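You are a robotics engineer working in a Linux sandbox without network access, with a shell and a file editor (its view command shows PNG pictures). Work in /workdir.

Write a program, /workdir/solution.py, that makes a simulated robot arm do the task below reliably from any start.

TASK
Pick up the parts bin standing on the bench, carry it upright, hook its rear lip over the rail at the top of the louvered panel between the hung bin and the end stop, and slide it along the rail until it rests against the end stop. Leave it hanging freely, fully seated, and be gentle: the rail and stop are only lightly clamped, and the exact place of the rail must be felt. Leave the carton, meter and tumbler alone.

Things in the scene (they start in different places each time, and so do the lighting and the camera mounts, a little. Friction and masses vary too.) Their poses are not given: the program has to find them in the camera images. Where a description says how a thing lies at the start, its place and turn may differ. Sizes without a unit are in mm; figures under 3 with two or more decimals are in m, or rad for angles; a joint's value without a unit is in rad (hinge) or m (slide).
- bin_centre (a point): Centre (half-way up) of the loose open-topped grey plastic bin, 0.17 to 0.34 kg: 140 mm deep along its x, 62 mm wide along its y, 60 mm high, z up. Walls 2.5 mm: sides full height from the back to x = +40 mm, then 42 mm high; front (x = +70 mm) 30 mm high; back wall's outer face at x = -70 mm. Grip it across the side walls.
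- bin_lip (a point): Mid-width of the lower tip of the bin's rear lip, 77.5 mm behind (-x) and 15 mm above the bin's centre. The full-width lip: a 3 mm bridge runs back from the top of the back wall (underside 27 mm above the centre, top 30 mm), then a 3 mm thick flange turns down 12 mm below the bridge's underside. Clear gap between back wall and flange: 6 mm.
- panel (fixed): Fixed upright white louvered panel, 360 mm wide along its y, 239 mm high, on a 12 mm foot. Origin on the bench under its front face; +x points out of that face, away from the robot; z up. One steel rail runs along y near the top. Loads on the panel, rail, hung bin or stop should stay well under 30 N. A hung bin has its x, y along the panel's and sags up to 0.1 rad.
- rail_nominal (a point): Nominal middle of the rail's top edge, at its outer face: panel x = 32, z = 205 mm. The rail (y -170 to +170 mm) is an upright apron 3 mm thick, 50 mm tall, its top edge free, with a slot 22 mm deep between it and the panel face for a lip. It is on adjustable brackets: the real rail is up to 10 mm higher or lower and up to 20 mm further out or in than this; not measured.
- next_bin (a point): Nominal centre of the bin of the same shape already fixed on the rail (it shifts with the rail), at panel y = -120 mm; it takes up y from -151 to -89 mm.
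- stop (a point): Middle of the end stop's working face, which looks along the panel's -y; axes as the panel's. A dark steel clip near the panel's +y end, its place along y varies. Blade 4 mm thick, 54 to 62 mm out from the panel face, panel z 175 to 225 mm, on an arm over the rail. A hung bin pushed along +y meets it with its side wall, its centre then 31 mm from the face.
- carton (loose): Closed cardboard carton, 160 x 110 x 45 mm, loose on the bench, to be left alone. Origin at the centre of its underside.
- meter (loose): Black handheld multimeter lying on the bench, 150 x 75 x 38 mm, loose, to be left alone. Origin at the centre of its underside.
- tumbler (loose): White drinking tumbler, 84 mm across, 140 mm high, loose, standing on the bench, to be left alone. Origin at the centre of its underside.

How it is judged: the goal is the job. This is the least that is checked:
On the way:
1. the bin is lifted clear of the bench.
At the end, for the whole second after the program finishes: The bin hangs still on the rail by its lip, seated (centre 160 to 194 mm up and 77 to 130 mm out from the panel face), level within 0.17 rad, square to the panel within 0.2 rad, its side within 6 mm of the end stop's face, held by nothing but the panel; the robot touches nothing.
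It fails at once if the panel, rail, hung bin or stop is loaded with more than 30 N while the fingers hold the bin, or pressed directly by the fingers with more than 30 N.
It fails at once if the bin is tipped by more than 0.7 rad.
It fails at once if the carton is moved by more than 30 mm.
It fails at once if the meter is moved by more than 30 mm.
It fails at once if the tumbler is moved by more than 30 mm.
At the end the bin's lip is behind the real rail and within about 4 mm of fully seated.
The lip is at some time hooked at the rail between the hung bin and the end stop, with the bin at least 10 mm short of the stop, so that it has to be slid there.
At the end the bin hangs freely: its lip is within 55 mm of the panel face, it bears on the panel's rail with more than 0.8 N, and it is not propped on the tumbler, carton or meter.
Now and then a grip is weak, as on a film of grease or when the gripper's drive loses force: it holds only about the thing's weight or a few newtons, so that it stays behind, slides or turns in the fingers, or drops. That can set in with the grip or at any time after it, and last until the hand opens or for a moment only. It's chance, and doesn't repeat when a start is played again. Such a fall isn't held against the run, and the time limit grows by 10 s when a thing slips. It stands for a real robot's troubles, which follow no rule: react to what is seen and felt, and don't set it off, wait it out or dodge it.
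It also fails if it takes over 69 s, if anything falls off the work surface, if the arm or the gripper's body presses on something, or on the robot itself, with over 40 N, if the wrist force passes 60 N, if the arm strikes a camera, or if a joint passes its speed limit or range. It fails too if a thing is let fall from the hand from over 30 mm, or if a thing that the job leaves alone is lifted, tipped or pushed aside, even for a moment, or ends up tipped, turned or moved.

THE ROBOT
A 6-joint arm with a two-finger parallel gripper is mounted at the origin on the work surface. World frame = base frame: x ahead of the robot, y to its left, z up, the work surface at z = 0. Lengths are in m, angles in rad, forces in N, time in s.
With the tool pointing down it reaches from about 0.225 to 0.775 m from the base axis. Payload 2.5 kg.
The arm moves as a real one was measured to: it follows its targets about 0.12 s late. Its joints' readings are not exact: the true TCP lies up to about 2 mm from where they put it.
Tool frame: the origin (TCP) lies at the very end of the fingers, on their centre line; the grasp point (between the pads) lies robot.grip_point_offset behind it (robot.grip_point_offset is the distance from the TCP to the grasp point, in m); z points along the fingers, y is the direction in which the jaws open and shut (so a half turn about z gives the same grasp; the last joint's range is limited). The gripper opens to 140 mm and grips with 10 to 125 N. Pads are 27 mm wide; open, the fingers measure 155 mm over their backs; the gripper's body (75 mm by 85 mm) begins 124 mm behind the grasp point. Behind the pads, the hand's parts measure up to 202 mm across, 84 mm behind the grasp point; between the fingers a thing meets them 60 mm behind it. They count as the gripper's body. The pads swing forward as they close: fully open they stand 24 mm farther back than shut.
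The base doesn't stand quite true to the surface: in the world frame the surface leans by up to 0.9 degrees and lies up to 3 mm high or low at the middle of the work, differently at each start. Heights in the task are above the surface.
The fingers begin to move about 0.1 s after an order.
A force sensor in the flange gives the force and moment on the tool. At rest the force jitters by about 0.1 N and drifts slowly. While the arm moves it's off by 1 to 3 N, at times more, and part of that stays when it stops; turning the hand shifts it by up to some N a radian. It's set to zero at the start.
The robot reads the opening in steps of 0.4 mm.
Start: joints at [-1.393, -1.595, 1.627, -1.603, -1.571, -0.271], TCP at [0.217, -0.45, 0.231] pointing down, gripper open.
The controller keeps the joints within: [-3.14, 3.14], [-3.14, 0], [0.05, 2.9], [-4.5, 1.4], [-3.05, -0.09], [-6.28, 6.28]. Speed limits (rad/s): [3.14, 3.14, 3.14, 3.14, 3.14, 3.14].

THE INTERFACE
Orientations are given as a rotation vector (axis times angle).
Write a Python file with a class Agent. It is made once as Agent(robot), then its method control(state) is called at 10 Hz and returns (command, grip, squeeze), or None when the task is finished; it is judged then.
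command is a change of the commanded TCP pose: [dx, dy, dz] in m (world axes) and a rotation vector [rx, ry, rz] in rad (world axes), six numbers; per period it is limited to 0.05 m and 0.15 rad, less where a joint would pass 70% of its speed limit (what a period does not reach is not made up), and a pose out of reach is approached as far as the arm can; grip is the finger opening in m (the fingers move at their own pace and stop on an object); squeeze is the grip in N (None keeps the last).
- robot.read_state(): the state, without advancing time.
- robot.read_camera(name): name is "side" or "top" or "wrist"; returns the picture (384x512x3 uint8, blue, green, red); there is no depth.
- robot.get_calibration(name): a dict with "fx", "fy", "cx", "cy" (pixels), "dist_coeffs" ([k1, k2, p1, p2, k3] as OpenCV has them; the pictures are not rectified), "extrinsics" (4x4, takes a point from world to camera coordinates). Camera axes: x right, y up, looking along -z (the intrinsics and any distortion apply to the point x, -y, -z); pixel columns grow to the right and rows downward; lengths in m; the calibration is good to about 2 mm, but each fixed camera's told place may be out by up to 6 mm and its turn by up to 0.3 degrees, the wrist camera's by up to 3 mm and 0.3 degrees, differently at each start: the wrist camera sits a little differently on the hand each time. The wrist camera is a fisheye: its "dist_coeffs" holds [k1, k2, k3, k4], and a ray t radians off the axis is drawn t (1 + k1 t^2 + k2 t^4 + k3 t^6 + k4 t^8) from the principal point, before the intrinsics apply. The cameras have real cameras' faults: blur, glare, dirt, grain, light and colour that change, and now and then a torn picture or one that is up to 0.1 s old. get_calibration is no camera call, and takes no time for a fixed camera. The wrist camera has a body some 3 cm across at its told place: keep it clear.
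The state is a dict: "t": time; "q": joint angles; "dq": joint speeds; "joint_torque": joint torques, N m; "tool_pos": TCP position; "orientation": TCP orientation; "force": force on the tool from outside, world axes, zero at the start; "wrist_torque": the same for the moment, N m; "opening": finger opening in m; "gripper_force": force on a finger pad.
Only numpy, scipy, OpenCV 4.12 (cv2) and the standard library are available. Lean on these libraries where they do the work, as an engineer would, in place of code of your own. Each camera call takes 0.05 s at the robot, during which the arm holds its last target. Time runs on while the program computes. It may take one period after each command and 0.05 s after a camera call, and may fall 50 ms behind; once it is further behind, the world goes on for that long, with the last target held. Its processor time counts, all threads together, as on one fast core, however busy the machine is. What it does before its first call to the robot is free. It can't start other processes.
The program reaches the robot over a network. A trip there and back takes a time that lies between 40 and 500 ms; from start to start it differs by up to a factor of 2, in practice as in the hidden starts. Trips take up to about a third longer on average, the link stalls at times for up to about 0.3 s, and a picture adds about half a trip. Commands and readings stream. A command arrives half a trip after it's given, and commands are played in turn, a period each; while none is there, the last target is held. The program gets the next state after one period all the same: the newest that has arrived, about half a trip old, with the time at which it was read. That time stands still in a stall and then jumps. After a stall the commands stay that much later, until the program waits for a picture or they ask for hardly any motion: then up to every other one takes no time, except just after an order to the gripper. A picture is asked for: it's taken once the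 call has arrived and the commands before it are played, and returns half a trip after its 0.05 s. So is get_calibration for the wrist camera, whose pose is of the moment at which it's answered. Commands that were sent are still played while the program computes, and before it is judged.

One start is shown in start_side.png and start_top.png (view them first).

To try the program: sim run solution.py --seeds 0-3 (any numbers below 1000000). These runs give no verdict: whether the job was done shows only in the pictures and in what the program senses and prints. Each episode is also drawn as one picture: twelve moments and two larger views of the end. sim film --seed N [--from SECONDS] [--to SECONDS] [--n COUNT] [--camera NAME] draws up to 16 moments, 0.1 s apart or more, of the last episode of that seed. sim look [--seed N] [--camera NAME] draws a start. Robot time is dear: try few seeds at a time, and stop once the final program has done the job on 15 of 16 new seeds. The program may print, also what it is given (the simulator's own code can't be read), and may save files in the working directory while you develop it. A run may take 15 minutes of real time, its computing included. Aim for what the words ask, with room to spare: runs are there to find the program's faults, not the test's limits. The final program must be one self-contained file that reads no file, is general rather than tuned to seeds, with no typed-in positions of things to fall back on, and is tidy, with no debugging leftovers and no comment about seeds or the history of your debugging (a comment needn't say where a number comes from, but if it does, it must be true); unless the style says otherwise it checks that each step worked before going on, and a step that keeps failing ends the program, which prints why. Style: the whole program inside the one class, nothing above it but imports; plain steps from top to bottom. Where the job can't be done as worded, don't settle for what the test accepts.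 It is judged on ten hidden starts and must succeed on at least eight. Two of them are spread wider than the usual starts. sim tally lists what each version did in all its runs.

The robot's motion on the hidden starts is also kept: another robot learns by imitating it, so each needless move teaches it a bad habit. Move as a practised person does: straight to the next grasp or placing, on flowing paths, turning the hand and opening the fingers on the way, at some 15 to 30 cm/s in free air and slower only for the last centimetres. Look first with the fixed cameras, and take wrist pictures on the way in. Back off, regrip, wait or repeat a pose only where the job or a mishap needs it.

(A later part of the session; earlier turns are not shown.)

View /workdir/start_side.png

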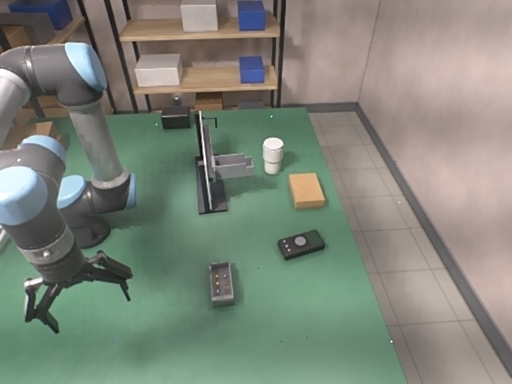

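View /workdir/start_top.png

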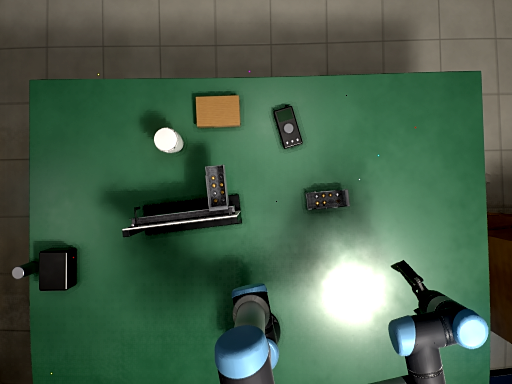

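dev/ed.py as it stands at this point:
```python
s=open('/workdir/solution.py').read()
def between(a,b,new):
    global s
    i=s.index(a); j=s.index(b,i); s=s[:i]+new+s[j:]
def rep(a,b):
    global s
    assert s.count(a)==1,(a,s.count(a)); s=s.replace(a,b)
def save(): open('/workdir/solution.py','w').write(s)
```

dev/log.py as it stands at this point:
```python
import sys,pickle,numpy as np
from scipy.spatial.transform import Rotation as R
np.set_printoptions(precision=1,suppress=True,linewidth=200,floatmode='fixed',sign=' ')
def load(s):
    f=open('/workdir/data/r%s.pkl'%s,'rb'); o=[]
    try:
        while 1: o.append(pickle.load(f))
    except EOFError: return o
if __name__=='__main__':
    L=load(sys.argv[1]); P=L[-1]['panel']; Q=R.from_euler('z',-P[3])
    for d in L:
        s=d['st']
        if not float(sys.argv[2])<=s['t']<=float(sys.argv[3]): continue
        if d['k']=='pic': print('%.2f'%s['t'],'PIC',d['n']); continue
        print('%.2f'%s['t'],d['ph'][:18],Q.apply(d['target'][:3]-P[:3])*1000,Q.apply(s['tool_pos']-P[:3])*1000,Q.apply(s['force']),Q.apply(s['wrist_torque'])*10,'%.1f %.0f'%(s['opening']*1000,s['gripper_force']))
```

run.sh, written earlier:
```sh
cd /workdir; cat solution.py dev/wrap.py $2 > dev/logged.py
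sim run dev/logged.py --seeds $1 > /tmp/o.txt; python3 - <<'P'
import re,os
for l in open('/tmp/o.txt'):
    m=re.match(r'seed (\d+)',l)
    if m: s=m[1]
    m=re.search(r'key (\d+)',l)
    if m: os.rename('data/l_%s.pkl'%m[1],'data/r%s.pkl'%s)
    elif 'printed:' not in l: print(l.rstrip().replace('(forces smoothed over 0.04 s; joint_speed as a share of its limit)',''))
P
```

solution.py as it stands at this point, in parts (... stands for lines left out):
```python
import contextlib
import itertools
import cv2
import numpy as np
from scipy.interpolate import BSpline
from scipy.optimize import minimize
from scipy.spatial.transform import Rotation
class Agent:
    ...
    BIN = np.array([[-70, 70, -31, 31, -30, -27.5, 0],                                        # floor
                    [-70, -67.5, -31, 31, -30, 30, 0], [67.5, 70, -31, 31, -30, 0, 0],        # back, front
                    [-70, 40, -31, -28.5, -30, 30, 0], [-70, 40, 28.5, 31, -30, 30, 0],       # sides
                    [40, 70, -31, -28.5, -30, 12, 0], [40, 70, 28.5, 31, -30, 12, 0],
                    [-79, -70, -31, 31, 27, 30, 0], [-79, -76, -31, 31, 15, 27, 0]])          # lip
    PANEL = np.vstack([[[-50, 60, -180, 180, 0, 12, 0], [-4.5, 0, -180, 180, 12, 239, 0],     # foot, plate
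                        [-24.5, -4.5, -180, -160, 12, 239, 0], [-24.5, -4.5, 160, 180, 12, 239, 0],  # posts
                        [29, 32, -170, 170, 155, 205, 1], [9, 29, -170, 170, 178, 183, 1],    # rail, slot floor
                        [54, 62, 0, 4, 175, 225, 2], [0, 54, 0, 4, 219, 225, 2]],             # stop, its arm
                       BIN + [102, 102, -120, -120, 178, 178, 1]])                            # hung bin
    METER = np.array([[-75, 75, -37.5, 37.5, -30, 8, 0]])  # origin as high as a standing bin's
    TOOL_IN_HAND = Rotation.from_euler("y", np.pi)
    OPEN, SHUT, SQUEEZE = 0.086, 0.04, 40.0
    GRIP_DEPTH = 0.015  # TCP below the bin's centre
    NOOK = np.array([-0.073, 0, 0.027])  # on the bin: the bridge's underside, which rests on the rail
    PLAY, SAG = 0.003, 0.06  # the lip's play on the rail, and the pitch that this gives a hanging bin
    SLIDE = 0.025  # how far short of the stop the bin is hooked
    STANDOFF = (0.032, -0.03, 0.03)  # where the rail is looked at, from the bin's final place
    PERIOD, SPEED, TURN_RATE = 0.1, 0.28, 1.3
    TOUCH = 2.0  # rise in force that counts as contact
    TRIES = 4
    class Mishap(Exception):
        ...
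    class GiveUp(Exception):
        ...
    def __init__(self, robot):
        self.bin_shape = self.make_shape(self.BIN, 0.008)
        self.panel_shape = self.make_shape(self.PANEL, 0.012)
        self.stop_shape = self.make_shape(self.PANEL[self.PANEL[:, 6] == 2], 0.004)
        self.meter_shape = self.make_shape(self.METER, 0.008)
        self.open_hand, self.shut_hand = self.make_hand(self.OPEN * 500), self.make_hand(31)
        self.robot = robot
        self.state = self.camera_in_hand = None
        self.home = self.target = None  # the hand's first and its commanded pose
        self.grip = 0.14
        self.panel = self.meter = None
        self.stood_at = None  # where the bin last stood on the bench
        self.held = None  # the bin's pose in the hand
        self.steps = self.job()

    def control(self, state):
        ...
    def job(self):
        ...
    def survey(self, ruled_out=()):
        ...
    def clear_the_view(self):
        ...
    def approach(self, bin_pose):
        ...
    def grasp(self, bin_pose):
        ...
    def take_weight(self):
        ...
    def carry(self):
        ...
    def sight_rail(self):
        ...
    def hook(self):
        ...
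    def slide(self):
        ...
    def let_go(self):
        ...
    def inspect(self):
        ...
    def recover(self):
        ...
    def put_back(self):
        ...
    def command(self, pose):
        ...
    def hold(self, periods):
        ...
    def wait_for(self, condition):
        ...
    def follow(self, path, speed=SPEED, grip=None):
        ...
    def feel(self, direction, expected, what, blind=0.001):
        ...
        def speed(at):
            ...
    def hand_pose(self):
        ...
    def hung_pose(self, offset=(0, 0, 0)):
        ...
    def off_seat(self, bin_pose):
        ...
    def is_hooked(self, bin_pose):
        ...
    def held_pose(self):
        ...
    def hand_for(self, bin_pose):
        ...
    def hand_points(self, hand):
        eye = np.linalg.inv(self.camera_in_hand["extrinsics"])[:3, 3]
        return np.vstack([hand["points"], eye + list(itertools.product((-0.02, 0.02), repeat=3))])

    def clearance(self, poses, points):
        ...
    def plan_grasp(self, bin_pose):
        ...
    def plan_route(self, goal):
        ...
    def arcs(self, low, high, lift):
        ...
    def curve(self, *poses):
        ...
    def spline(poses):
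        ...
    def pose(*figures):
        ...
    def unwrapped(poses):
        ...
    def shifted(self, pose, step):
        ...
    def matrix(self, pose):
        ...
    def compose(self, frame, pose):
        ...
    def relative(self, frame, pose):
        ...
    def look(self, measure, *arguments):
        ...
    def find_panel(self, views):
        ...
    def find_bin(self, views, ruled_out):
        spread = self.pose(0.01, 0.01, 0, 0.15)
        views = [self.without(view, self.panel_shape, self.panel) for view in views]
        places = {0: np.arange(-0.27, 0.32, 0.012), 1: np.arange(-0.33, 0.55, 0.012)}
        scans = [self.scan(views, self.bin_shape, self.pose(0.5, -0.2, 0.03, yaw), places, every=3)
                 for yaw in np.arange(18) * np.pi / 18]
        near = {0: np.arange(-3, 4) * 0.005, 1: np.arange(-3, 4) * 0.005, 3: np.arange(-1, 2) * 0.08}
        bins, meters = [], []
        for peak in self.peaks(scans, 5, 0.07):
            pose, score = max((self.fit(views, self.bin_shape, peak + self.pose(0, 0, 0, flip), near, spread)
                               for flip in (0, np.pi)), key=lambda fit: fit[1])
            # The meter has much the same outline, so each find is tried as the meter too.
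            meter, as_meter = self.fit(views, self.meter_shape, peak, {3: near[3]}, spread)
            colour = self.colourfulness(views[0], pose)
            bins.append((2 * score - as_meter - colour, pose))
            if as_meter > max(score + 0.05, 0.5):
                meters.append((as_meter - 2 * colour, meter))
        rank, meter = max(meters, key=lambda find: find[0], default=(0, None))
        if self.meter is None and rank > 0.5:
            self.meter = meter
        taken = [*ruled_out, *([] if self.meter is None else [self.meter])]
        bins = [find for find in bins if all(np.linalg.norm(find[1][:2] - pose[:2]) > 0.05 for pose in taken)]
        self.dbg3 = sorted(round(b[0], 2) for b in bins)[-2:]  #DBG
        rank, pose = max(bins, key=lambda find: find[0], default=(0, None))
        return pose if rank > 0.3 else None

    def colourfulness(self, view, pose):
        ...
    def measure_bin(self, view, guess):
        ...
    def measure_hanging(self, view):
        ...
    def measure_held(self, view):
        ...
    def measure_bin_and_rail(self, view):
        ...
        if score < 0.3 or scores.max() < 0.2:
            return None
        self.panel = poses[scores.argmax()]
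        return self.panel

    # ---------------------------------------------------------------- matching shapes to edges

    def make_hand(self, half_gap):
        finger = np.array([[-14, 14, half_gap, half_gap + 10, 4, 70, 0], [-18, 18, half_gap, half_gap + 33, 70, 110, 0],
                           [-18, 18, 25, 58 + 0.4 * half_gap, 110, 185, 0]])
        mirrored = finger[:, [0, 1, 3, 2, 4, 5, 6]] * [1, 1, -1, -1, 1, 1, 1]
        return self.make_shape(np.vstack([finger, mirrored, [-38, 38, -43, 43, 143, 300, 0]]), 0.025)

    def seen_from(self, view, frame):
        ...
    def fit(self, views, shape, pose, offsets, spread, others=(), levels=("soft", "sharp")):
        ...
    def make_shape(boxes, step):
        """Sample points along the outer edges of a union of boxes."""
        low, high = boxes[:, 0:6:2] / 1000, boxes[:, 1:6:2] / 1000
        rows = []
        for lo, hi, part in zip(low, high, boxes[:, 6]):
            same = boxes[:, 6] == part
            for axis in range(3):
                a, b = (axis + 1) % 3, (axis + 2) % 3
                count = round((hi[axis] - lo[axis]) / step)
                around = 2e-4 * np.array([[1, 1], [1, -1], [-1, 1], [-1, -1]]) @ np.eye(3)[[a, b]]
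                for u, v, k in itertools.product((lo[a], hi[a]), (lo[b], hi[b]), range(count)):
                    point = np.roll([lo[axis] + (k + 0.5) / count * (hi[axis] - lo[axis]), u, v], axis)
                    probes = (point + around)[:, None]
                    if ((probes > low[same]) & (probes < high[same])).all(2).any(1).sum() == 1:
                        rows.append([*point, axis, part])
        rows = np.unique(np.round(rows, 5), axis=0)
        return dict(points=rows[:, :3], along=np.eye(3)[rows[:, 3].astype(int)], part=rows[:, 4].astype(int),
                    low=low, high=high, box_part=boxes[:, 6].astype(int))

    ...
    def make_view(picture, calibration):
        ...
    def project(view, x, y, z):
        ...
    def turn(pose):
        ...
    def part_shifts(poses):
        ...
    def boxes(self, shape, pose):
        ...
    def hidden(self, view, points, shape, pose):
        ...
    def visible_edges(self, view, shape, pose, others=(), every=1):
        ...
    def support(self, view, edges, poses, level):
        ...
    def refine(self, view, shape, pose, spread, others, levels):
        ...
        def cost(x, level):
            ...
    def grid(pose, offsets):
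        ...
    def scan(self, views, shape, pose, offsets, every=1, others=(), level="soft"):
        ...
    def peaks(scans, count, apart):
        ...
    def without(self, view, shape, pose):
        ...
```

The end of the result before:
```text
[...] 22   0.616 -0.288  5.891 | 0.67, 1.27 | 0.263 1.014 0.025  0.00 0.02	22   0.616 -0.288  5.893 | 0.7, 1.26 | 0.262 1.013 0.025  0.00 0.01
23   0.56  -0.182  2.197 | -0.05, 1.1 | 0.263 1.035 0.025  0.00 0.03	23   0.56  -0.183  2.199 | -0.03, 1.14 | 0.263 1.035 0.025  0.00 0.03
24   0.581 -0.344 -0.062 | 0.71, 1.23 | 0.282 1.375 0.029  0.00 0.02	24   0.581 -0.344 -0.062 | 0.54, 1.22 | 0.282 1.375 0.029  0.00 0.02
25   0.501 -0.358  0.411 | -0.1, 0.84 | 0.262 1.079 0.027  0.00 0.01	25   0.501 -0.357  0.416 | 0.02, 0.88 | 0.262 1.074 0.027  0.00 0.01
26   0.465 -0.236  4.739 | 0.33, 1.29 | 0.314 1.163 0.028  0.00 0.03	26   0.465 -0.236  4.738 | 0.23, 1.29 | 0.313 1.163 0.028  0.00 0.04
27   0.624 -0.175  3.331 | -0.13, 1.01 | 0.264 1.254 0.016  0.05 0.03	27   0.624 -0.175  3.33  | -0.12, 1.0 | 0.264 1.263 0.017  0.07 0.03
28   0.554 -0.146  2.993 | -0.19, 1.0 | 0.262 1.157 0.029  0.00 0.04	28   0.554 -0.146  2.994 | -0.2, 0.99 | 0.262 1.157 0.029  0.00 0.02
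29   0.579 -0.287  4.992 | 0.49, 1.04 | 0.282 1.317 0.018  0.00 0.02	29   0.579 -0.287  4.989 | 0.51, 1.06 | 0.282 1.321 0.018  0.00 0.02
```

```bash
cd /workdir/dev; python3 - <<'E'
from ed import *
rep('''            bins.append((2 * score - as_meter - colour, pose))
''','''            out_of_sight = self.hidden(views[0], pose[None, :3], self.panel_shape, self.panel)[0]
            bins.append((2 * score - as_meter - colour - 0.15 * out_of_sight, pose))
''')
save()
E
cd ..; bash dev/run.sh 9,12,15,16,18,20,23,26,28,29 | grep -v drawn
```

```text
seed 9: ran (19.55 s, 0.93 s of it while the program computed)
  peaks : {'wrist_N': 7.67, 'joint_speed': 0.54}
    bin [1.12, 0.77] [0.7 0.3 1.1 9.1]
    held 1.48 [-0.2  1.1  0.5  2.1  2.2] 1.48 [  0.2   1.2   1.7   2.4 -13.1]
    panel 0.69 [ 5.   0.4 -2.2  6.4  0.4 -7.5 -4.7  6.7] [ 17.    6.6 147.5] 0.74 0.53
    the rail's face -0.3
    the rail's top 1.0
    the stop -1.9
    held 1.13 [0.1 0.  0.1 1.7 0.1] 1.16 [-14.4  -0.1  -0.1  -7.7  67.7]
    hanging 0.93 [ 1.5  0.1 -4.8 -3.  56.4] [ 3.1  0.3 -0.7]
    Done: the bin hangs on the rail against the stop.
seed 12: ran (48.98 s, 0.91 s of it while the program computed)
  peaks : {'wrist_N': 8.49, 'joint_speed': 0.28}
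    bin [0.98, 0.79] [-0.   3.9  0.8 17.6]
    held 1.4 [ 0.4 -2.6 -3.  -3.9  3.6] 1.43 [ 0.4 -2.8 -3.1 -6.3  2.9]
    panel 0.87 [ 2.1 -4.8 -1.2  7.8 -5.6 -0.7 -2.9 -1.2] [-10.3  -0.5 137. ] 0.76 0.36
    the rail's face -0.1
    Trying again at 16.2 s: the rail's top wasn't felt.
    held 1.3 [ 0.  -0.  -0.  -0.4  0.3] 1.3 [ 0.  -0.  -0.  -0.4  0.3]
    hanging 0.99 [  1.4 -24.8  -5.9  -2.8  15.5] [  1.9 -24.6  -4.8]
    hanging 0.99 [  1.7 -24.8  -6.3  -0.6   9.8] [  2.  -24.7  -5.5]
    the stop -0.6
    held 1.26 [-0.  -2.8 -3.1 -1.9 -0.4] 1.26 [-0.  -2.9 -3.1 -2.5 -0.4]
    Trying again at 23.0 s: the lip isn't seated on the rail.
    held 1.25 [-0.  -0.2 -0.2 -3.3  0.2] 1.25 [-0.  -0.2 -0.2 -3.3  0.2]
    the bench 0.7
    bin [1.03, 0.71] [-0.7  1.6  0.1  5.4]
    bin [1.04, 0.69] [-0.2  0.7  2.5 -2.6]
    held 1.43 [  0.3  -2.6  -4.4  -2.2 -10.1] 1.38 [  0.5  -2.5  -4.6  -1.4 -12. ]
    panel 0.84 [ 0.3 -0.2 -0.7 -0.4 -1.  -0.1 -0.2  0.1] [-10.3  -0.4 136.5] 0.66 0.28
    the rail's face -0.5
    the rail's top 7.1
    the stop -2.7
    held 1.29 [ 0.3  0.1 -0.3  3.2 -3.7] 1.3 [ 0.4  0.2 -0.4  4.2 -5.3]
    hanging 1.05 [ 1.5 -0.2 -2.6  2.7 27.1] [ 2.3 -0.4 -0.6]
    Done: the bin hangs on the rail against the stop.
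seed 15: ran (39.52 s, 0.92 s of it while the program computed)
  peaks : {'wrist_N': 8.01, 'joint_speed': 0.29}
    bin [1.1, 0.79] [-0.3  0.2 -3.8 -0.6]
    held 1.4 [-0.2 -2.9 -0.  -0.7 -0.8] 1.4 [-0.2 -2.9  0.  -0.7 -1.9]
    panel 0.79 [ 4.2 -3.3 -2.7  7.4 -6.1  6.  -3.   3.1] [-14.1   3.5 138.5] 0.98 0.45
    the rail's face -0.5
    the rail's top -0.7
    the stop -1.2
    held 1.22 [ 0.2 -0.  -0.3  2.9 -4.2] 1.36 [  2.1  -2.1  -4.8   3.  -62.4]
    Trying again at 16.4 s: the lip isn't seated on the rail.
    held 1.33 [-0.   0.   0.  -0.2 -0.1] 1.34 [ 0.1  0.   0.4 -1.  -5.2]
    the bench 0.3
    bin [1.22, 0.92] [-3.   2.5 -0.2 -9.4]
    bin [1.21, 0.92] [-0.   0.1  0.  -1.1]
    held 1.41 [-0.2 -2.9  0.1  0.5 -0.4] 1.41 [-0.2 -2.9  0.3  1.5 -1.4]
    panel 0.82 [ 0.  -0.2 -0.2 -0.2  0.1  1.2 -0.5 -0.8] [-14.1   3.4 138.5] 0.62 0.28
    the rail's face -0.4
    the rail's top -0.9
    the stop -0.7
    held 1.23 [ 0.  -0.1 -0.   1.1 -0.2] 1.36 [  0.4  -2.1  -6.7  -2.4 -10. ]
    hanging 1.13 [ 1.2 -0.6 -4.9 -1.4 52.5] [ 2.7 -0.5 -1.1]
    Done: the bin hangs on the rail against the stop.
seed 16: ran (20.19 s, 0.89 s of it while the program computed)
  peaks : {'wrist_N': 7.47, 'joint_speed': 0.55}
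    bin [1.08, 0.72] [3.5 4.7 4.9 6.2]
    held 1.15 [-0.3 -0.8 -0.   3.4 -4.3] 1.1 [  2.3  -0.4   3.   12.  -73.3]
    panel 0.69 [ 5.9  1.8  2.5  6.2 -0.6 -2.6 -2.   2.5] [-10.2   4.  149. ] 0.82 0.49
    the rail's face -0.8
    the rail's top 1.5
    the stop -1.4
    held 1.05 [ 0.1 -0.   0.   0.2  0.4] 1.14 [-11.5   0.1   3.5   5.8 -51.9]
    hanging 0.93 [ 1.2  0.2 -4.2 -3.7 63.1] [3.1 0.4 0.3]
    Done: the bin hangs on the rail against the stop.
seed 18: ran (18.68 s, 0.83 s of it while the program computed)
  peaks : {'wrist_N': 6.47, 'joint_speed': 0.54}
    bin [0.89, 0.71] [ 0.6 -2.4  1.7  1.7]
    held 1.24 [  0.    0.2  -3.   -3.4 -57.3] 1.28 [  0.1   0.2  -3.   -3.9 -59.2]
    panel 0.65 [ 1.1 -3.9  0.2  7.8 -7.1 -0.4 -0.1 10.6] [  2.9  11.8 134.5] 0.45 0.23
    the rail's face 0.3
    the rail's top -0.9
    the stop -1.3
    held 1.05 [ 0.  -0.1  0.1 -2.5 -1.5] 1.01 [  0.5   0.    1.1   0.  -19.6]
    hanging 1.09 [ 1.7 -0.4 -5.2 -3.7 60. ] [ 3.4 -0.1 -0.9]
    Done: the bin hangs on the rail against the stop.
seed 20: ran (21.06 s, 0.72 s of it while the program computed)
  peaks : {'wrist_N': 7.84, 'joint_speed': 0.32}
    bin [1.04, 0.78] [-5.7 -5.8  0.2 17.7]
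    held 1.45 [ 0.1 -0.1  1.9 -0.1 -4.2] 1.4 [ 0.2 -0.2  1.9 -1.5 -4.9]
    panel 0.79 [ 2.2  4.9 -2.4  4.8 -8.2 -8.2 -0.5 -0.1] [-16.9   0.9 100.5] 0.41 0.16
    the rail's face 0.3
    the rail's top 2.0
    the stop -0.8
    held 0.96 [ 0.1  0.1  0.   2.6 -0.7] 0.84 [  -3.5   -0.5   -1.7   26.3 -107.7]
    hanging 0.98 [ 1.3 -1.  -4.  -7.  52.4] [ 2.8 -0.5 -0.2]
    Done: the bin hangs on the rail against the stop.
seed 23: ran (20.04 s, 0.92 s of it while the program computed)
  peaks : {'wrist_N': 7.94, 'joint_speed': 0.5}
    bin [1.25, 0.88] [ 2.7 -7.9  3.8  2.8]
    held 1.21 [-0.3  0.1  0.9  3.1  3.8] 1.23 [-0.3  0.1  1.1  1.9  3.6]
    panel 0.72 [ 5.1  2.5  2.  11.6 -8.3 -2.1 -3.2  4.1] [ 14.1   4.  107.5] 0.5 0.23
    the rail's face 0.2
    the rail's top 1.2
    the stop -0.7
    held 1.22 [ 0.1 -0.   0.2 -1.  -1.1] 1.2 [ 0.1 -0.   0.2 -1.  -1.1]
    hanging 1.16 [ 1.1  0.2 -4.  -3.9 51.4] [ 2.5  0.5 -0.2]
    Done: the bin hangs on the rail against the stop.
seed 26: ran (20.95 s, 1.1 s of it while the program computed)
  peaks : {'wrist_N': 8.76, 'joint_speed': 0.31}
    bin [0.94, 0.66] [ 3.2  5.4 -0.1 16. ]
    held 1.57 [-0.6 -1.1 -1.5 -5.3  8.8] 1.57 [  0.2  -0.8   0.5  -1.2 -23.2]
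    panel 0.76 [ 8.3 -0.4 -4.5  5.9 -4.6 -5.9 -0.7  8.5] [  2.1   8.8 133.5] 0.66 0.37
    the rail's face 0.6
    the rail's top 0.4
    the stop -0.9
    held 1.43 [0. 0. 0. 0. 0.] 1.43 [  0.7   0.    1.3   0.8 -27.4]
    hanging 1.19 [ 1.9 -0.2 -4.3  0.3 47.1] [ 3.3 -0.3 -0.8]
    Done: the bin hangs on the rail against the stop.
seed 28: ran (21.41 s, 1.27 s of it while the program computed)
  peaks : {'wrist_N': 7.81, 'joint_speed': 0.34}
    bin [0.94, 0.77] [-5.8 -0.8 -0.1  5.7]
    held 0.85 [ 1.2 -1.2  1.8  4.4 -6.1] 0.85 [ 1.2 -1.2  1.8  3.9 -6.7]
    panel 0.59 [ 1.7 -0.2 -1.8  1.6 -0.5  3.2 -0.7 -2.5] [ -5.9  -3.1 147.5] 0.41 0.22
    the rail's face -1.0
    the rail's top 2.9
    the stop -1.9
    held 0.77 [-0.1  0.1 -0.2  3.3 -2.9] 0.72 [  1.9   0.2   1.6   9.1 -69.9]
    hanging 0.8 [ 0.6 -1.  -5.6 -3.1 38.1] [ 1.7 -0.8 -2.9]
    Done: the bin hangs on the rail against the stop.
seed 29: ran (43.05 s, 0.93 s of it while the program computed)
  peaks : {'wrist_N': 7.94, 'joint_speed': 0.32}
    bin [0.6, 0.49] [ 0.4  1.8  2.2 32.8]
    held 0.79 [ 0.2  0.  -3.7  0.1 -7.1] 0.8 [  2.1  -2.2  -8.2  -2.9 -69.2]
    panel 0.53 [ 3.  -0.6 -1.6  9.8 -0.6 -6.4 -1.7 -1.3] [ -9.9  -2.7 119. ] 0.54 0.26
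    the rail's face 1.5
    the rail's top -0.0
    the stop -0.6
    held 0.71 [ 0.2 -2.5 -3.   3.4  0.9] 0.8 [  2.6  -2.4  -3.3  -2.8 -85.2]
    Trying again at 18.2 s: the lip isn't seated on the rail.
    held 0.81 [ 0.   0.1 -0.  -0.4 -0.2] 0.81 [ 0.   0.   0.2 -1.5 -1.9]
    the bench 1.7
    bin [0.62, 0.58] [0.6 2.1 0.3 7.1]
    bin [0.63, 0.6] [  0.7  -1.7   0.3 -14.6]
    held 0.92 [-2.3 -0.1  3.   0.3 -2.1] 0.93 [ -1.8  -0.    3.7   1.9 -20.9]
    panel 0.55 [ 0.3 -0.9  0.2  0.  -0.9 -3.2  1.4 -0.2] [-10.   -2.9 119. ] 0.38 0.08
    the rail's face 0.1
    the rail's top 1.1
    the stop -0.5
    held 0.78 [-0.  -0.2 -0.1 -0.6 -4.9] 0.82 [ -9.8   1.6   8.7  -1.6 -53.4]
    hanging 0.71 [ 1.8 -0.2 -4.  -3.4 58.9] [3.5 0.1 0.2]
    Done: the bin hangs on the rail against the stop.
10 run
```

```bash
cd /workdir; cat > dev/common.py <<'E'
import os; os.environ['OPENBLAS_NUM_THREADS']='1'
import sys,pickle,cv2,numpy as np,time,glob,re
cv2.setNumThreads(1); sys.path.insert(0,'/workdir')
from solution import Agent
from log import load
A=Agent(None)
def seeds(): return sorted(int(re.findall(r'\d+',f)[0]) for f in glob.glob('data/r*.pkl'))
def wp(s): return [d for d in load(s) if d['k']=='pic' and d['n']=='wrist']
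def setup(d):
    A.state=d['st']; A.panel=d['panel'].copy(); A.held=d['held']; A.target=d['target']; A.camera_in_hand=d['cal']
    return A.make_view(d['p'],dict(d['cal'],extrinsics=d['cal']['extrinsics']@np.linalg.inv(A.matrix(A.hand_pose()))))
def draw(img,view,shape,pose,s,col,others=()):
    e=A.visible_edges(view,shape,pose,others); p=A.turn(pose).apply(e['points']+A.part_shifts(pose)[e['part']])+pose[:3]
    u,v=A.project(view,*view['to_camera'][:3]@np.c_[p,np.ones(len(p))].T)
    for a,b in zip(u,v): cv2.circle(img,(int((a+.5)*s),int((b+.5)*s)),1,col,-1)
E
cat > dev/t4.py <<'E'
from common import *
T=[]
for k in (1,2):
  for s in (12,15,29,18):
    d=wp(s)[k]; v=setup(d); im=cv2.resize(d['p'],None,fx=4,fy=4,interpolation=cv2.INTER_CUBIC)
    draw(im,A.seen_from(v,A.hand_pose()),A.bin_shape,wp(s)[1]['held'],4,(0,0,255),[(A.shut_hand,A.pose())]); T.append(im[440:1160,700:1200])
cv2.imwrite('pics/a.png',np.vstack([np.hstack(T[:4]),np.hstack(T[4:])]))
E
python3 dev/t4.py; python3 dev/log.py 18 5.5 10 | cut -c1-130
```

View /workdir/pics/a.png

```text
5.51 carry/follow [ 154.9 -321.4   17.4] [ 155.1 -321.5   16.9] [ 4.3  1.4 -1.2] [ 1.3 -3.5  0.5] 61.2 42
5.62 carry/follow [ 154.9 -321.4   21.8] [ 155.1 -321.5   16.7] [ 2.4  0.5  4.0] [ 0.8  1.4  0.5] 61.2 43
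5.72 carry/follow [ 154.9 -321.4   32.1] [ 155.1 -321.5   16.7] [ 2.3  0.7  4.1] [ 0.9  1.5  0.6] 61.2 43
5.83 carry/follow [ 154.9 -321.4   49.1] [ 154.8 -321.3   16.8] [ 2.4  0.7 -2.8] [-0.1 -0.9  0.5] 61.2 42
5.92 carry/follow [ 154.9 -321.4   72.0] [ 154.6 -321.2   18.6] [ 2.0  1.2 -3.2] [ 0.3 -0.6  0.6] 61.2 42
6.01 carry/follow [ 154.6 -315.6   97.1] [ 154.5 -321.2   23.2] [ 2.5  1.7 -3.7] [ 0.4 -0.5  0.7] 61.2 42
6.12 carry/follow [ 153.9 -303.7  121.7] [ 154.5 -321.2   35.0] [ 2.4  1.3 -3.8] [ 0.3 -0.5  0.4] 61.2 42
6.23 carry/follow [ 153.3 -291.5  146.0] [ 154.7 -321.2   56.0] [ 2.5  1.3 -5.5] [-0.4 -0.4  0.6] 61.2 42
6.32 carry/follow [ 152.6 -279.1  170.3] [ 154.8 -319.6   74.9] [ 1.6  0.3 -3.7] [-0.7 -0.6  0.6] 61.2 42
6.42 carry/follow [ 151.9 -265.5  193.9] [ 154.6 -312.2  101.4] [ 1.9 -0.2 -2.1] [-0.8 -0.6  0.5] 61.2 42
6.50 carry/follow [ 151.0 -248.3  215.1] [ 154.2 -304.1  119.8] [ 2.8  0.4 -3.1] [ 0.0 -0.5  0.6] 61.2 42
6.62 carry/follow [ 149.9 -227.6  232.7] [ 153.5 -289.1  150.3] [ 3.2  0.0 -2.8] [ 0.3 -0.4  0.6] 61.2 42
6.72 carry/follow [ 148.6 -204.1  246.3] [ 152.9 -277.4  172.4] [ 3.3  1.2 -2.2] [ 0.1 -0.6  0.6] 61.2 42
6.83 carry/follow [ 147.2 -178.5  255.6] [ 152.1 -261.6  197.2] [ 2.2  2.2 -3.5] [-0.3 -0.4  0.8] 61.2 42
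6.93 carry/follow [ 145.8 -151.9  261.2] [ 151.0 -242.1  219.0] [ 2.9 -0.2 -2.8] [-0.6 -0.4  0.5] 61.2 42
7.03 carry/follow [ 144.3 -124.8  263.8] [ 150.0 -222.5  234.2] [ 2.0 -0.4 -3.8] [-0.2 -0.4  0.6] 61.2 42
7.12 carry/follow [142.9 -97.6 263.7] [ 148.9 -200.8  246.1] [ 2.5  0.1 -3.5] [-0.1 -0.6  0.6] 61.2 42
7.18 carry/follow [141.4 -70.4 261.4] [ 148.0 -184.0  252.5] [ 3.1  0.8 -3.0] [-0.1 -0.5  0.5] 61.2 42
7.32 carry/follow [140.0 -43.7 256.3] [ 146.0 -148.8  260.5] [ 3.0 -0.9 -3.7] [ 0.2 -0.6  0.7] 61.2 42
7.42 carry/follow [138.6 -17.9 247.7] [ 144.4 -119.5  263.0] [ 2.8  0.8 -2.4] [ 0.2 -0.6  0.7] 61.2 42
7.51 carry/follow [ 137.4    5.1  235.1] [143.2 -96.9 262.8] [ 3.3  0.5 -1.8] [ 0.4 -0.5  0.8] 61.2 42
7.62 carry/follow [ 136.4   22.5  220.4] [141.5 -65.4 259.7] [ 3.9  1.6 -1.8] [ 0.1 -0.1  0.9] 61.2 40
7.73 carry/follow [ 135.9   33.4  207.4] [140.0 -36.8 253.1] [ 4.2  1.9 -2.9] [ 0.7 -0.6  0.8] 60.8 43
7.81 carry/follow [ 135.6   38.9  198.7] [139.0 -18.0 246.1] [ 3.2  0.6 -2.6] [ 0.8 -0.6  0.8] 60.8 43
7.92 carry/follow [ 135.5   41.1  194.9] [ 137.5    7.3  231.6] [ 4.0  0.4 -2.5] [ 1.4 -0.6  0.9] 60.8 43
8.02 carry/follow [ 135.4   41.5  194.0] [ 136.5   22.2  218.9] [ 4.1  1.0 -2.8] [ 1.4 -0.6  0.9] 60.8 43
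8.08 sight_rail/look/ho [ 135.4   41.5  194.0] [ 135.9   29.9  210.6] [ 3.5  1.4 -3.8] [ 1.9 -0.3  0.8] 60.8 43
8.22 sight_rail/look/ho [ 135.4   41.5  194.0] [ 135.3   38.2  199.0] [ 3.2  0.5 -3.7] [ 0.9 -0.5  0.9] 60.8 43
8.61 PIC wrist
8.31 hook/follow [ 133.9   43.8  194.4] [ 135.2   40.5  195.4] [ 3.7  0.4 -3.1] [ 0.6 -0.5  1.1] 60.8 43
8.78 hook/follow [ 129.5   50.8  195.4] [ 135.3   41.5  193.7] [ 3.7  0.4 -2.9] [ 0.1 -0.6  1.1] 60.8 43
8.87 hook/follow [ 123.6   60.0  196.8] [ 135.3   41.5  193.7] [ 3.7  0.4 -2.9] [ 0.0 -0.6  1.1] 60.8 43
8.97 hook/follow [ 117.7   69.2  198.2] [ 134.7   42.4  193.8] [ 4.3 -0.2 -2.8] [-0.5 -0.9  1.1] 60.8 43
9.07 hook/follow [ 113.3   76.1  199.2] [ 132.6   45.6  194.3] [ 3.8 -0.1 -3.0] [-0.6 -1.0  1.0] 60.8 43
9.17 hook/follow [ 111.8   78.4  199.6] [ 128.3   52.4  195.3] [ 4.1  0.6 -2.8] [-0.5 -1.3  1.1] 60.8 43
9.27 hook/feel [ 110.3   78.4  199.6] [ 122.8   61.0  196.7] [ 3.8  0.5 -2.9] [ 0.1 -1.4  1.1] 60.8 43
9.36 hook/feel [ 109.3   78.4  199.6] [ 117.9   68.8  197.8] [ 3.2  0.2 -2.7] [ 0.6 -1.4  0.8] 60.8 43
9.45 hook/feel [ 108.3   78.4  199.6] [ 114.2   74.6  198.7] [ 3.1  0.3 -2.8] [ 1.2 -1.3  1.0] 60.8 43
9.57 hook/feel [ 107.4   78.4  199.6] [ 111.7   77.7  199.2] [ 3.6  0.0 -2.9] [ 0.8 -1.9  0.9] 60.8 43
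9.67 hook/feel [ 106.5   78.4  199.5] [ 110.2   78.3  199.2] [ 3.6  0.8 -2.7] [ 0.2 -1.9  1.0] 60.8 43
9.77 hook/feel [ 105.8   78.4  199.5] [ 109.1   78.3  199.3] [ 3.3  0.4 -2.6] [ 0.2 -2.0  0.9] 60.8 43
9.82 hook/feel [ 105.2   78.4  199.5] [ 108.5   78.4  199.2] [ 3.3  0.8 -3.0] [ 0.2 -2.0  1.0] 60.8 43
9.96 hook/feel [ 104.7   78.4  199.5] [ 107.3   78.3  199.3] [ 3.4  0.5 -2.5] [ 0.1 -2.1  1.0] 60.8 43
```

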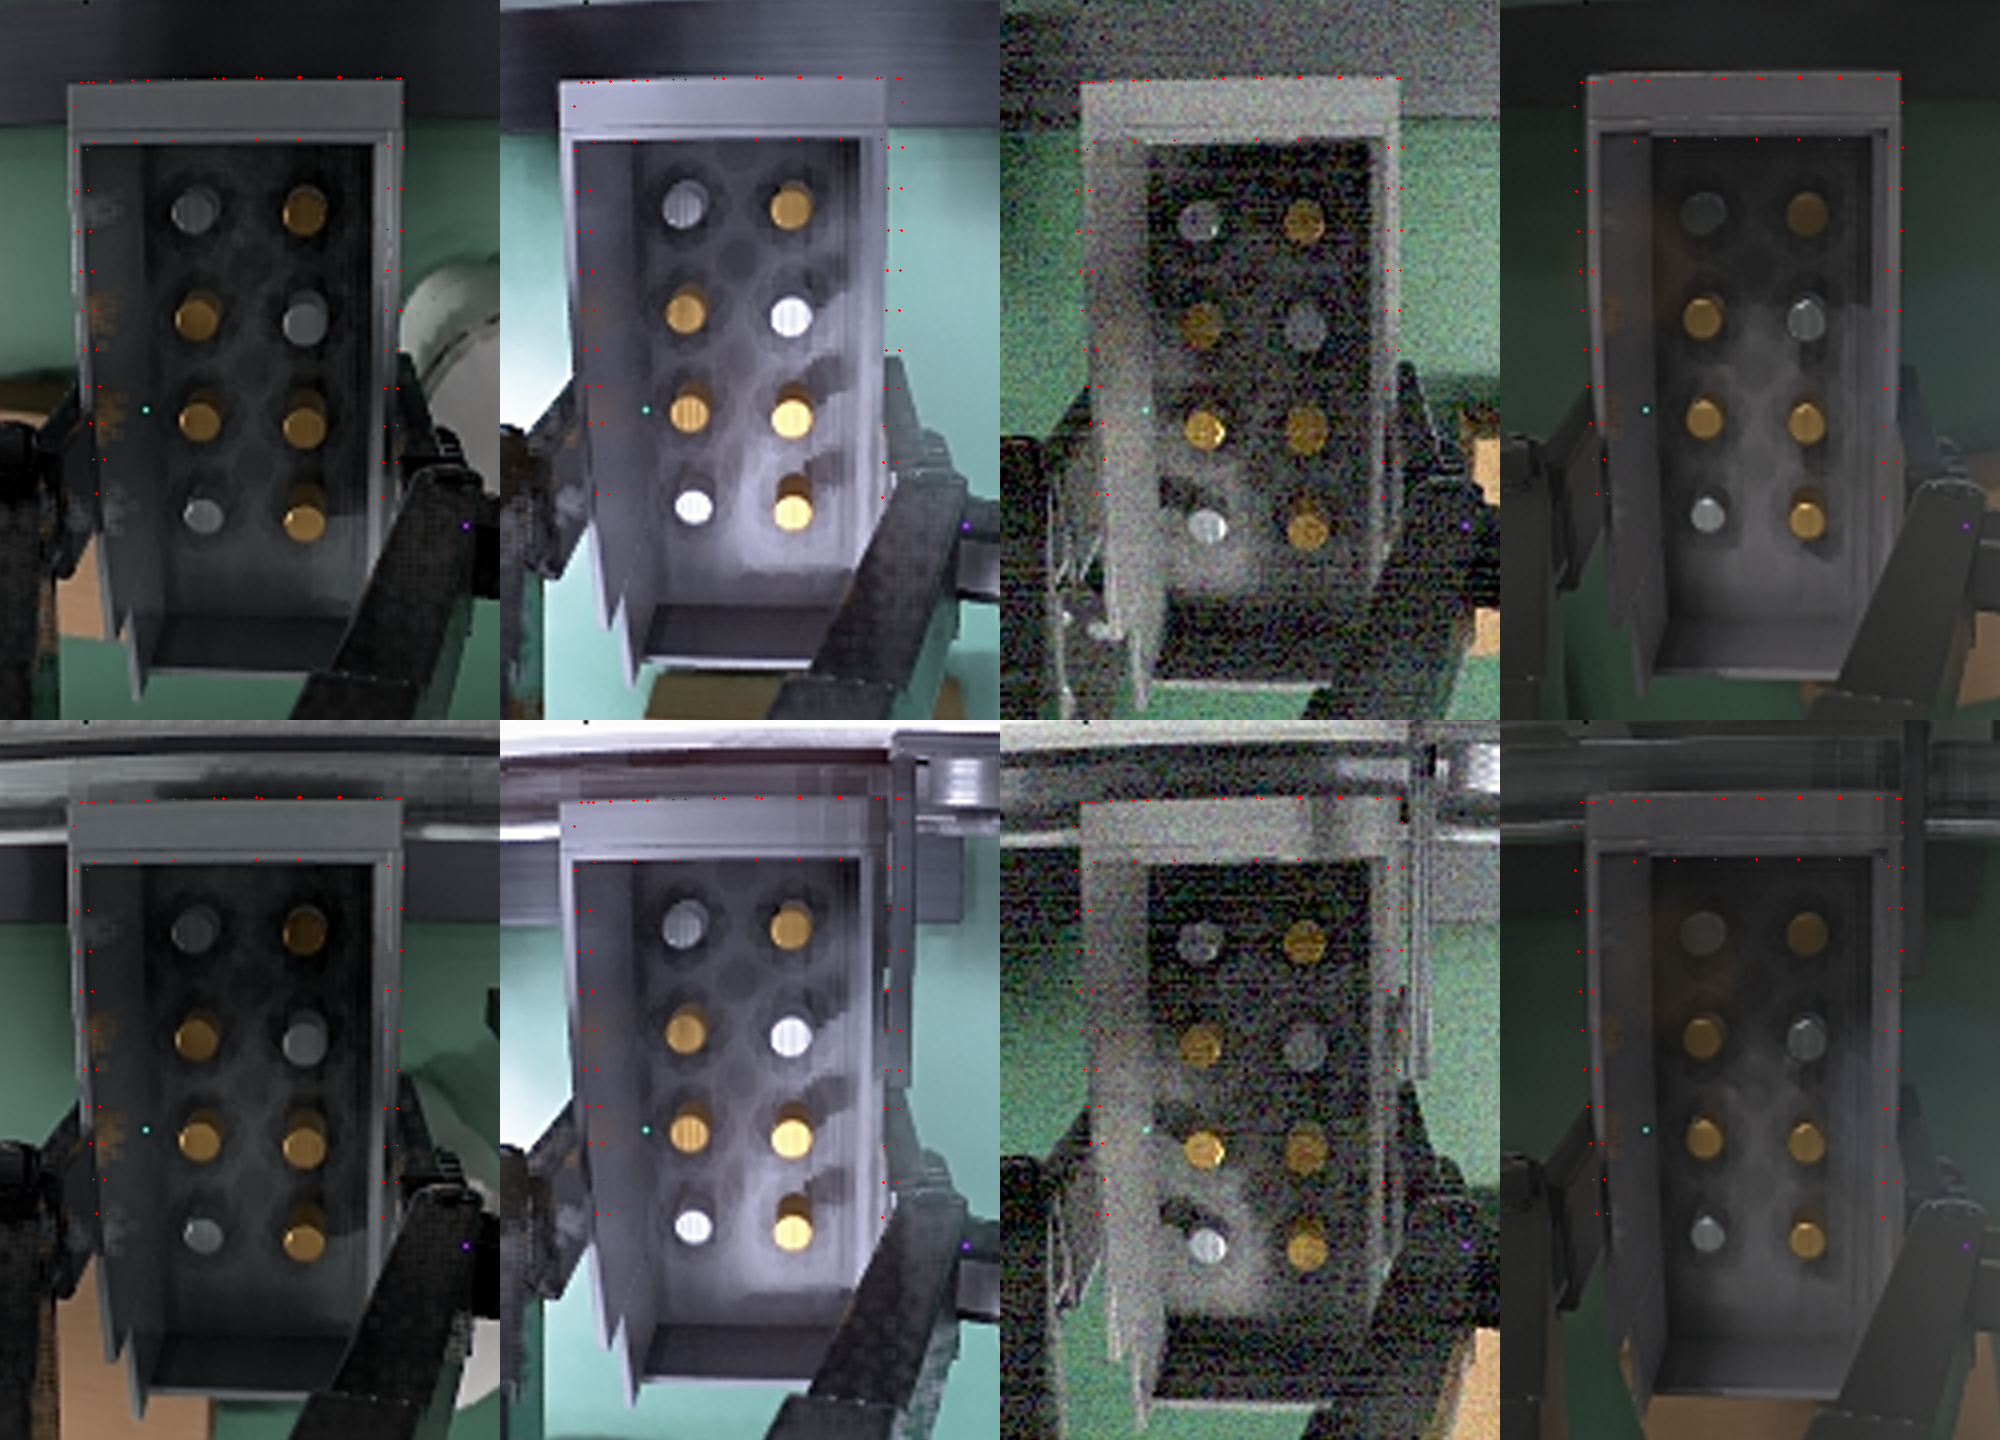

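```bash
cd /workdir; cat > dev/t5.py <<'E'
from common import *
import io,contextlib
np.set_printoptions(formatter={'float':lambda x:'%5.1f'%x},linewidth=220)
E=[];D=[]
for s in seeds():
    W=wp(s); r=[k for k,d in enumerate(W) if d['ph'].startswith(('slide','release')) and W[k-1]['ph'].startswith('sight')]
    if not r: continue
    a,b=W[r[0]-1],W[r[0]]; o=io.StringIO()
    with contextlib.redirect_stdout(o):
        v=setup(a); A.measure_bin_and_rail(v); h,P=A.held,A.panel
        v=setup(b); A.held,A.panel=h,P; e=A.off_seat(A.held_pose())*1000-[1.5,0,.5]; A.measure_held(v); d=A.off_seat(A.held_pose())*1000-[1.5,0,.5]-e
    E.append(e);D.append(d)
    if len(sys.argv)>1: print('%3d'%s,e,(h-a['held'])[:5]*1000,d,re.sub(r'\[.*?\]|\n',' ',o.getvalue()))
print('mean',np.mean(E,0),'sd',np.std(E,0),'max',np.abs(E).max(0),'repeat sd',np.std(D,0),np.abs(D).max(0))
E
python3 dev/t5.py; cd dev; python3 - <<'E'
from ed import *
rep('''        return self.make_shape(np.vstack([finger, mirrored, [-38, 38, -43, 43, 143, 300, 0]]), 0.025)''','''        return self.make_shape(np.vstack([finger, mirrored]), 0.025)''')
rep('''    def make_hand(self, half_gap):
''','''    def make_fingers(self, half_gap):
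        """The pads and their linkages, for half the opening in mm."""
''')
rep("self.make_hand(self.OPEN * 500), self.make_hand(31)","self.make_fingers(self.OPEN * 500), self.make_fingers(31)\n        self.palm = self.make_shape(self.PALM, 0.025)")
rep("\n\n    TOOL_IN","\n    PALM = np.array([[-38, 38, -43, 43, 143, 300, 0]])\n\n    TOOL_IN")
rep('''np.vstack([hand["points"], eye + list(itertools.product((-0.02, 0.02), repeat=3))])''','''np.vstack([hand["points"], self.palm["points"], eye + list(itertools.product((-0.02, 0.02), repeat=3))])''')
save()
E
cd ..; python3 dev/t5.py; sed -i 's/.any(1).sum() == 1:/.any(1).sum() in (1, 3):/; s/along the outer edges of/along the edges of/' solution.py; python3 dev/t5.py v
```

```text
mean [ -0.1  -1.2  -0.8] sd [  0.7   0.5   2.2] max [  1.8   2.7   7.1] repeat sd [  0.3   0.7   3.0] [  0.9   2.4   9.6]
mean [  0.0  -1.4  -1.4] sd [  0.6   0.6   2.9] max [  1.1   2.9  10.2] repeat sd [  0.3   0.1   0.5] [  1.1   0.3   1.6]
  0 [ -0.3  -1.2  -0.3] [ -0.5   0.7   1.4   2.2  -5.0] [  0.2  -0.0  -0.1] held 1.08   1.08   panel 0.67     0.64 0.29 held 0.94   0.93   
  1 [ -0.1  -1.4  -0.2] [ -0.0  -2.3  -0.7  -1.7  -5.7] [  0.1  -0.1   0.1] held 1.02   0.95   panel 0.67     0.61 0.29 held 0.77   0.76   
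  2 [  0.7  -0.7   0.4] [  0.4   0.3  -2.1  -0.9   9.9] [  0.2   0.0   0.7] held 0.94   0.95   panel 0.67     0.5 0.26 held 0.8   0.84   
  3 [  0.5  -1.3  -0.3] [ -0.4  -0.2   0.1  -0.4  15.1] [  0.0  -0.2  -0.4] held 0.95   0.96   panel 0.71     0.7 0.4 held 0.9   0.9   
  4 [ -0.2  -1.5  -0.6] [ -0.7  -0.3   0.1   3.2   0.5] [  0.0   0.0   0.1] held 0.92   0.92   panel 0.78     0.7 0.41 held 0.87   0.87   
  5 [ -0.1  -1.4  -0.9] [  0.1   0.5  -2.9   2.5   1.6] [ -0.2  -0.1   0.0] held 1.05   1.1   panel 0.74     0.62 0.24 held 1.07   1.07   
  9 [  0.3  -1.8  -1.4] [ -0.3   1.0   0.0  -0.3   7.0] [  0.0  -0.1   0.1] held 1.09   1.08   panel 0.69     0.74 0.54 held 0.88   0.88   
 10 [  0.6  -0.6  -0.8] [ -0.3  -2.2  -1.4   0.6   5.4] [  0.0  -0.0   0.0] held 1.18   1.18   panel 0.77     0.91 0.37 held 0.9   0.86   
 11 [ -0.1  -0.8  -0.3] [ -0.4   0.7  -3.5  -0.0  10.3] [  0.1   0.1   0.2] held 0.98   0.99   panel 0.72     0.38 0.11 held 0.76   0.76   
 12 [  0.5  -2.7  -7.3] [  0.3  -2.5  -4.7  -0.2  -8.5] [  0.2  -0.1  -0.1] held 1.03   0.98   panel 0.84     0.66 0.27 held 0.92   0.93   
 15 [  0.5  -1.2   0.8] [ -0.4  -3.1  -0.3  -3.7   4.5] [  0.1  -0.3  -1.0] held 1.03   1.03   panel 0.78     0.98 0.46 held 0.91   0.95   
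 16 [ -2.0  -2.6  -1.6] [ -0.3  -0.9  -0.0   1.9  -3.9] [  0.1  -0.1   0.2] held 0.87   0.87   panel 0.72     0.8 0.54 held 0.83   0.83   
 18 [  0.2   0.8   8.5] [ -0.7   1.8   2.9  -7.9 -28.6] [  0.0   0.1   0.1] held 0.82   0.89   panel 0.65     0.48 0.25 held 0.67   0.69   
 20 [ -0.3  -0.3  -2.2] [  0.2  -0.1   2.0  -0.1  -5.3] [ -0.0  -0.1  -0.0] held 1.04   0.97   panel 0.78     0.4 0.16 held 0.74   0.79   
 23 [ -0.1  -1.0  -0.9] [ -0.5  -0.1   0.5  -2.2  13.4] [  0.0   0.0   0.5] held 0.93   0.94   panel 0.72     0.5 0.23 held 0.91   0.91   
 26 [ -0.6  -0.7  -0.5] [ -0.2  -1.0  -0.8  -4.0  -3.9] [  0.0   0.1  -0.1] held 1.1   1.02   panel 0.75     0.66 0.38 held 0.93   0.93   
 27 [ -1.5  -1.1   5.1] [ -0.4   1.5  -0.7   4.0  25.2] [ -1.1   0.2   1.6] held 0.82   0.83   panel 0.54     0.56 0.26 held 0.7   0.71   
 28 [  0.9  -2.2  -2.7] [  0.7  -1.5   0.5   0.4  12.6] [ -0.0  -0.0  -0.1] held 0.63   0.63   panel 0.59     0.42 0.22 held 0.58   0.57   
 29 [ -0.9  -3.0 -10.1] [  3.4  -2.3  -5.6  -2.5 -122.0] [  0.1  -0.1  -0.1] held 0.53   0.63   panel 0.53     0.54 0.27 held 0.6   0.6   
mean [ -0.1  -1.3  -0.8] sd [  0.7   0.9   3.7] max [  2.0   3.0  10.1] repeat sd [  0.3   0.1   0.5] [  1.1   0.3   1.6]
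```

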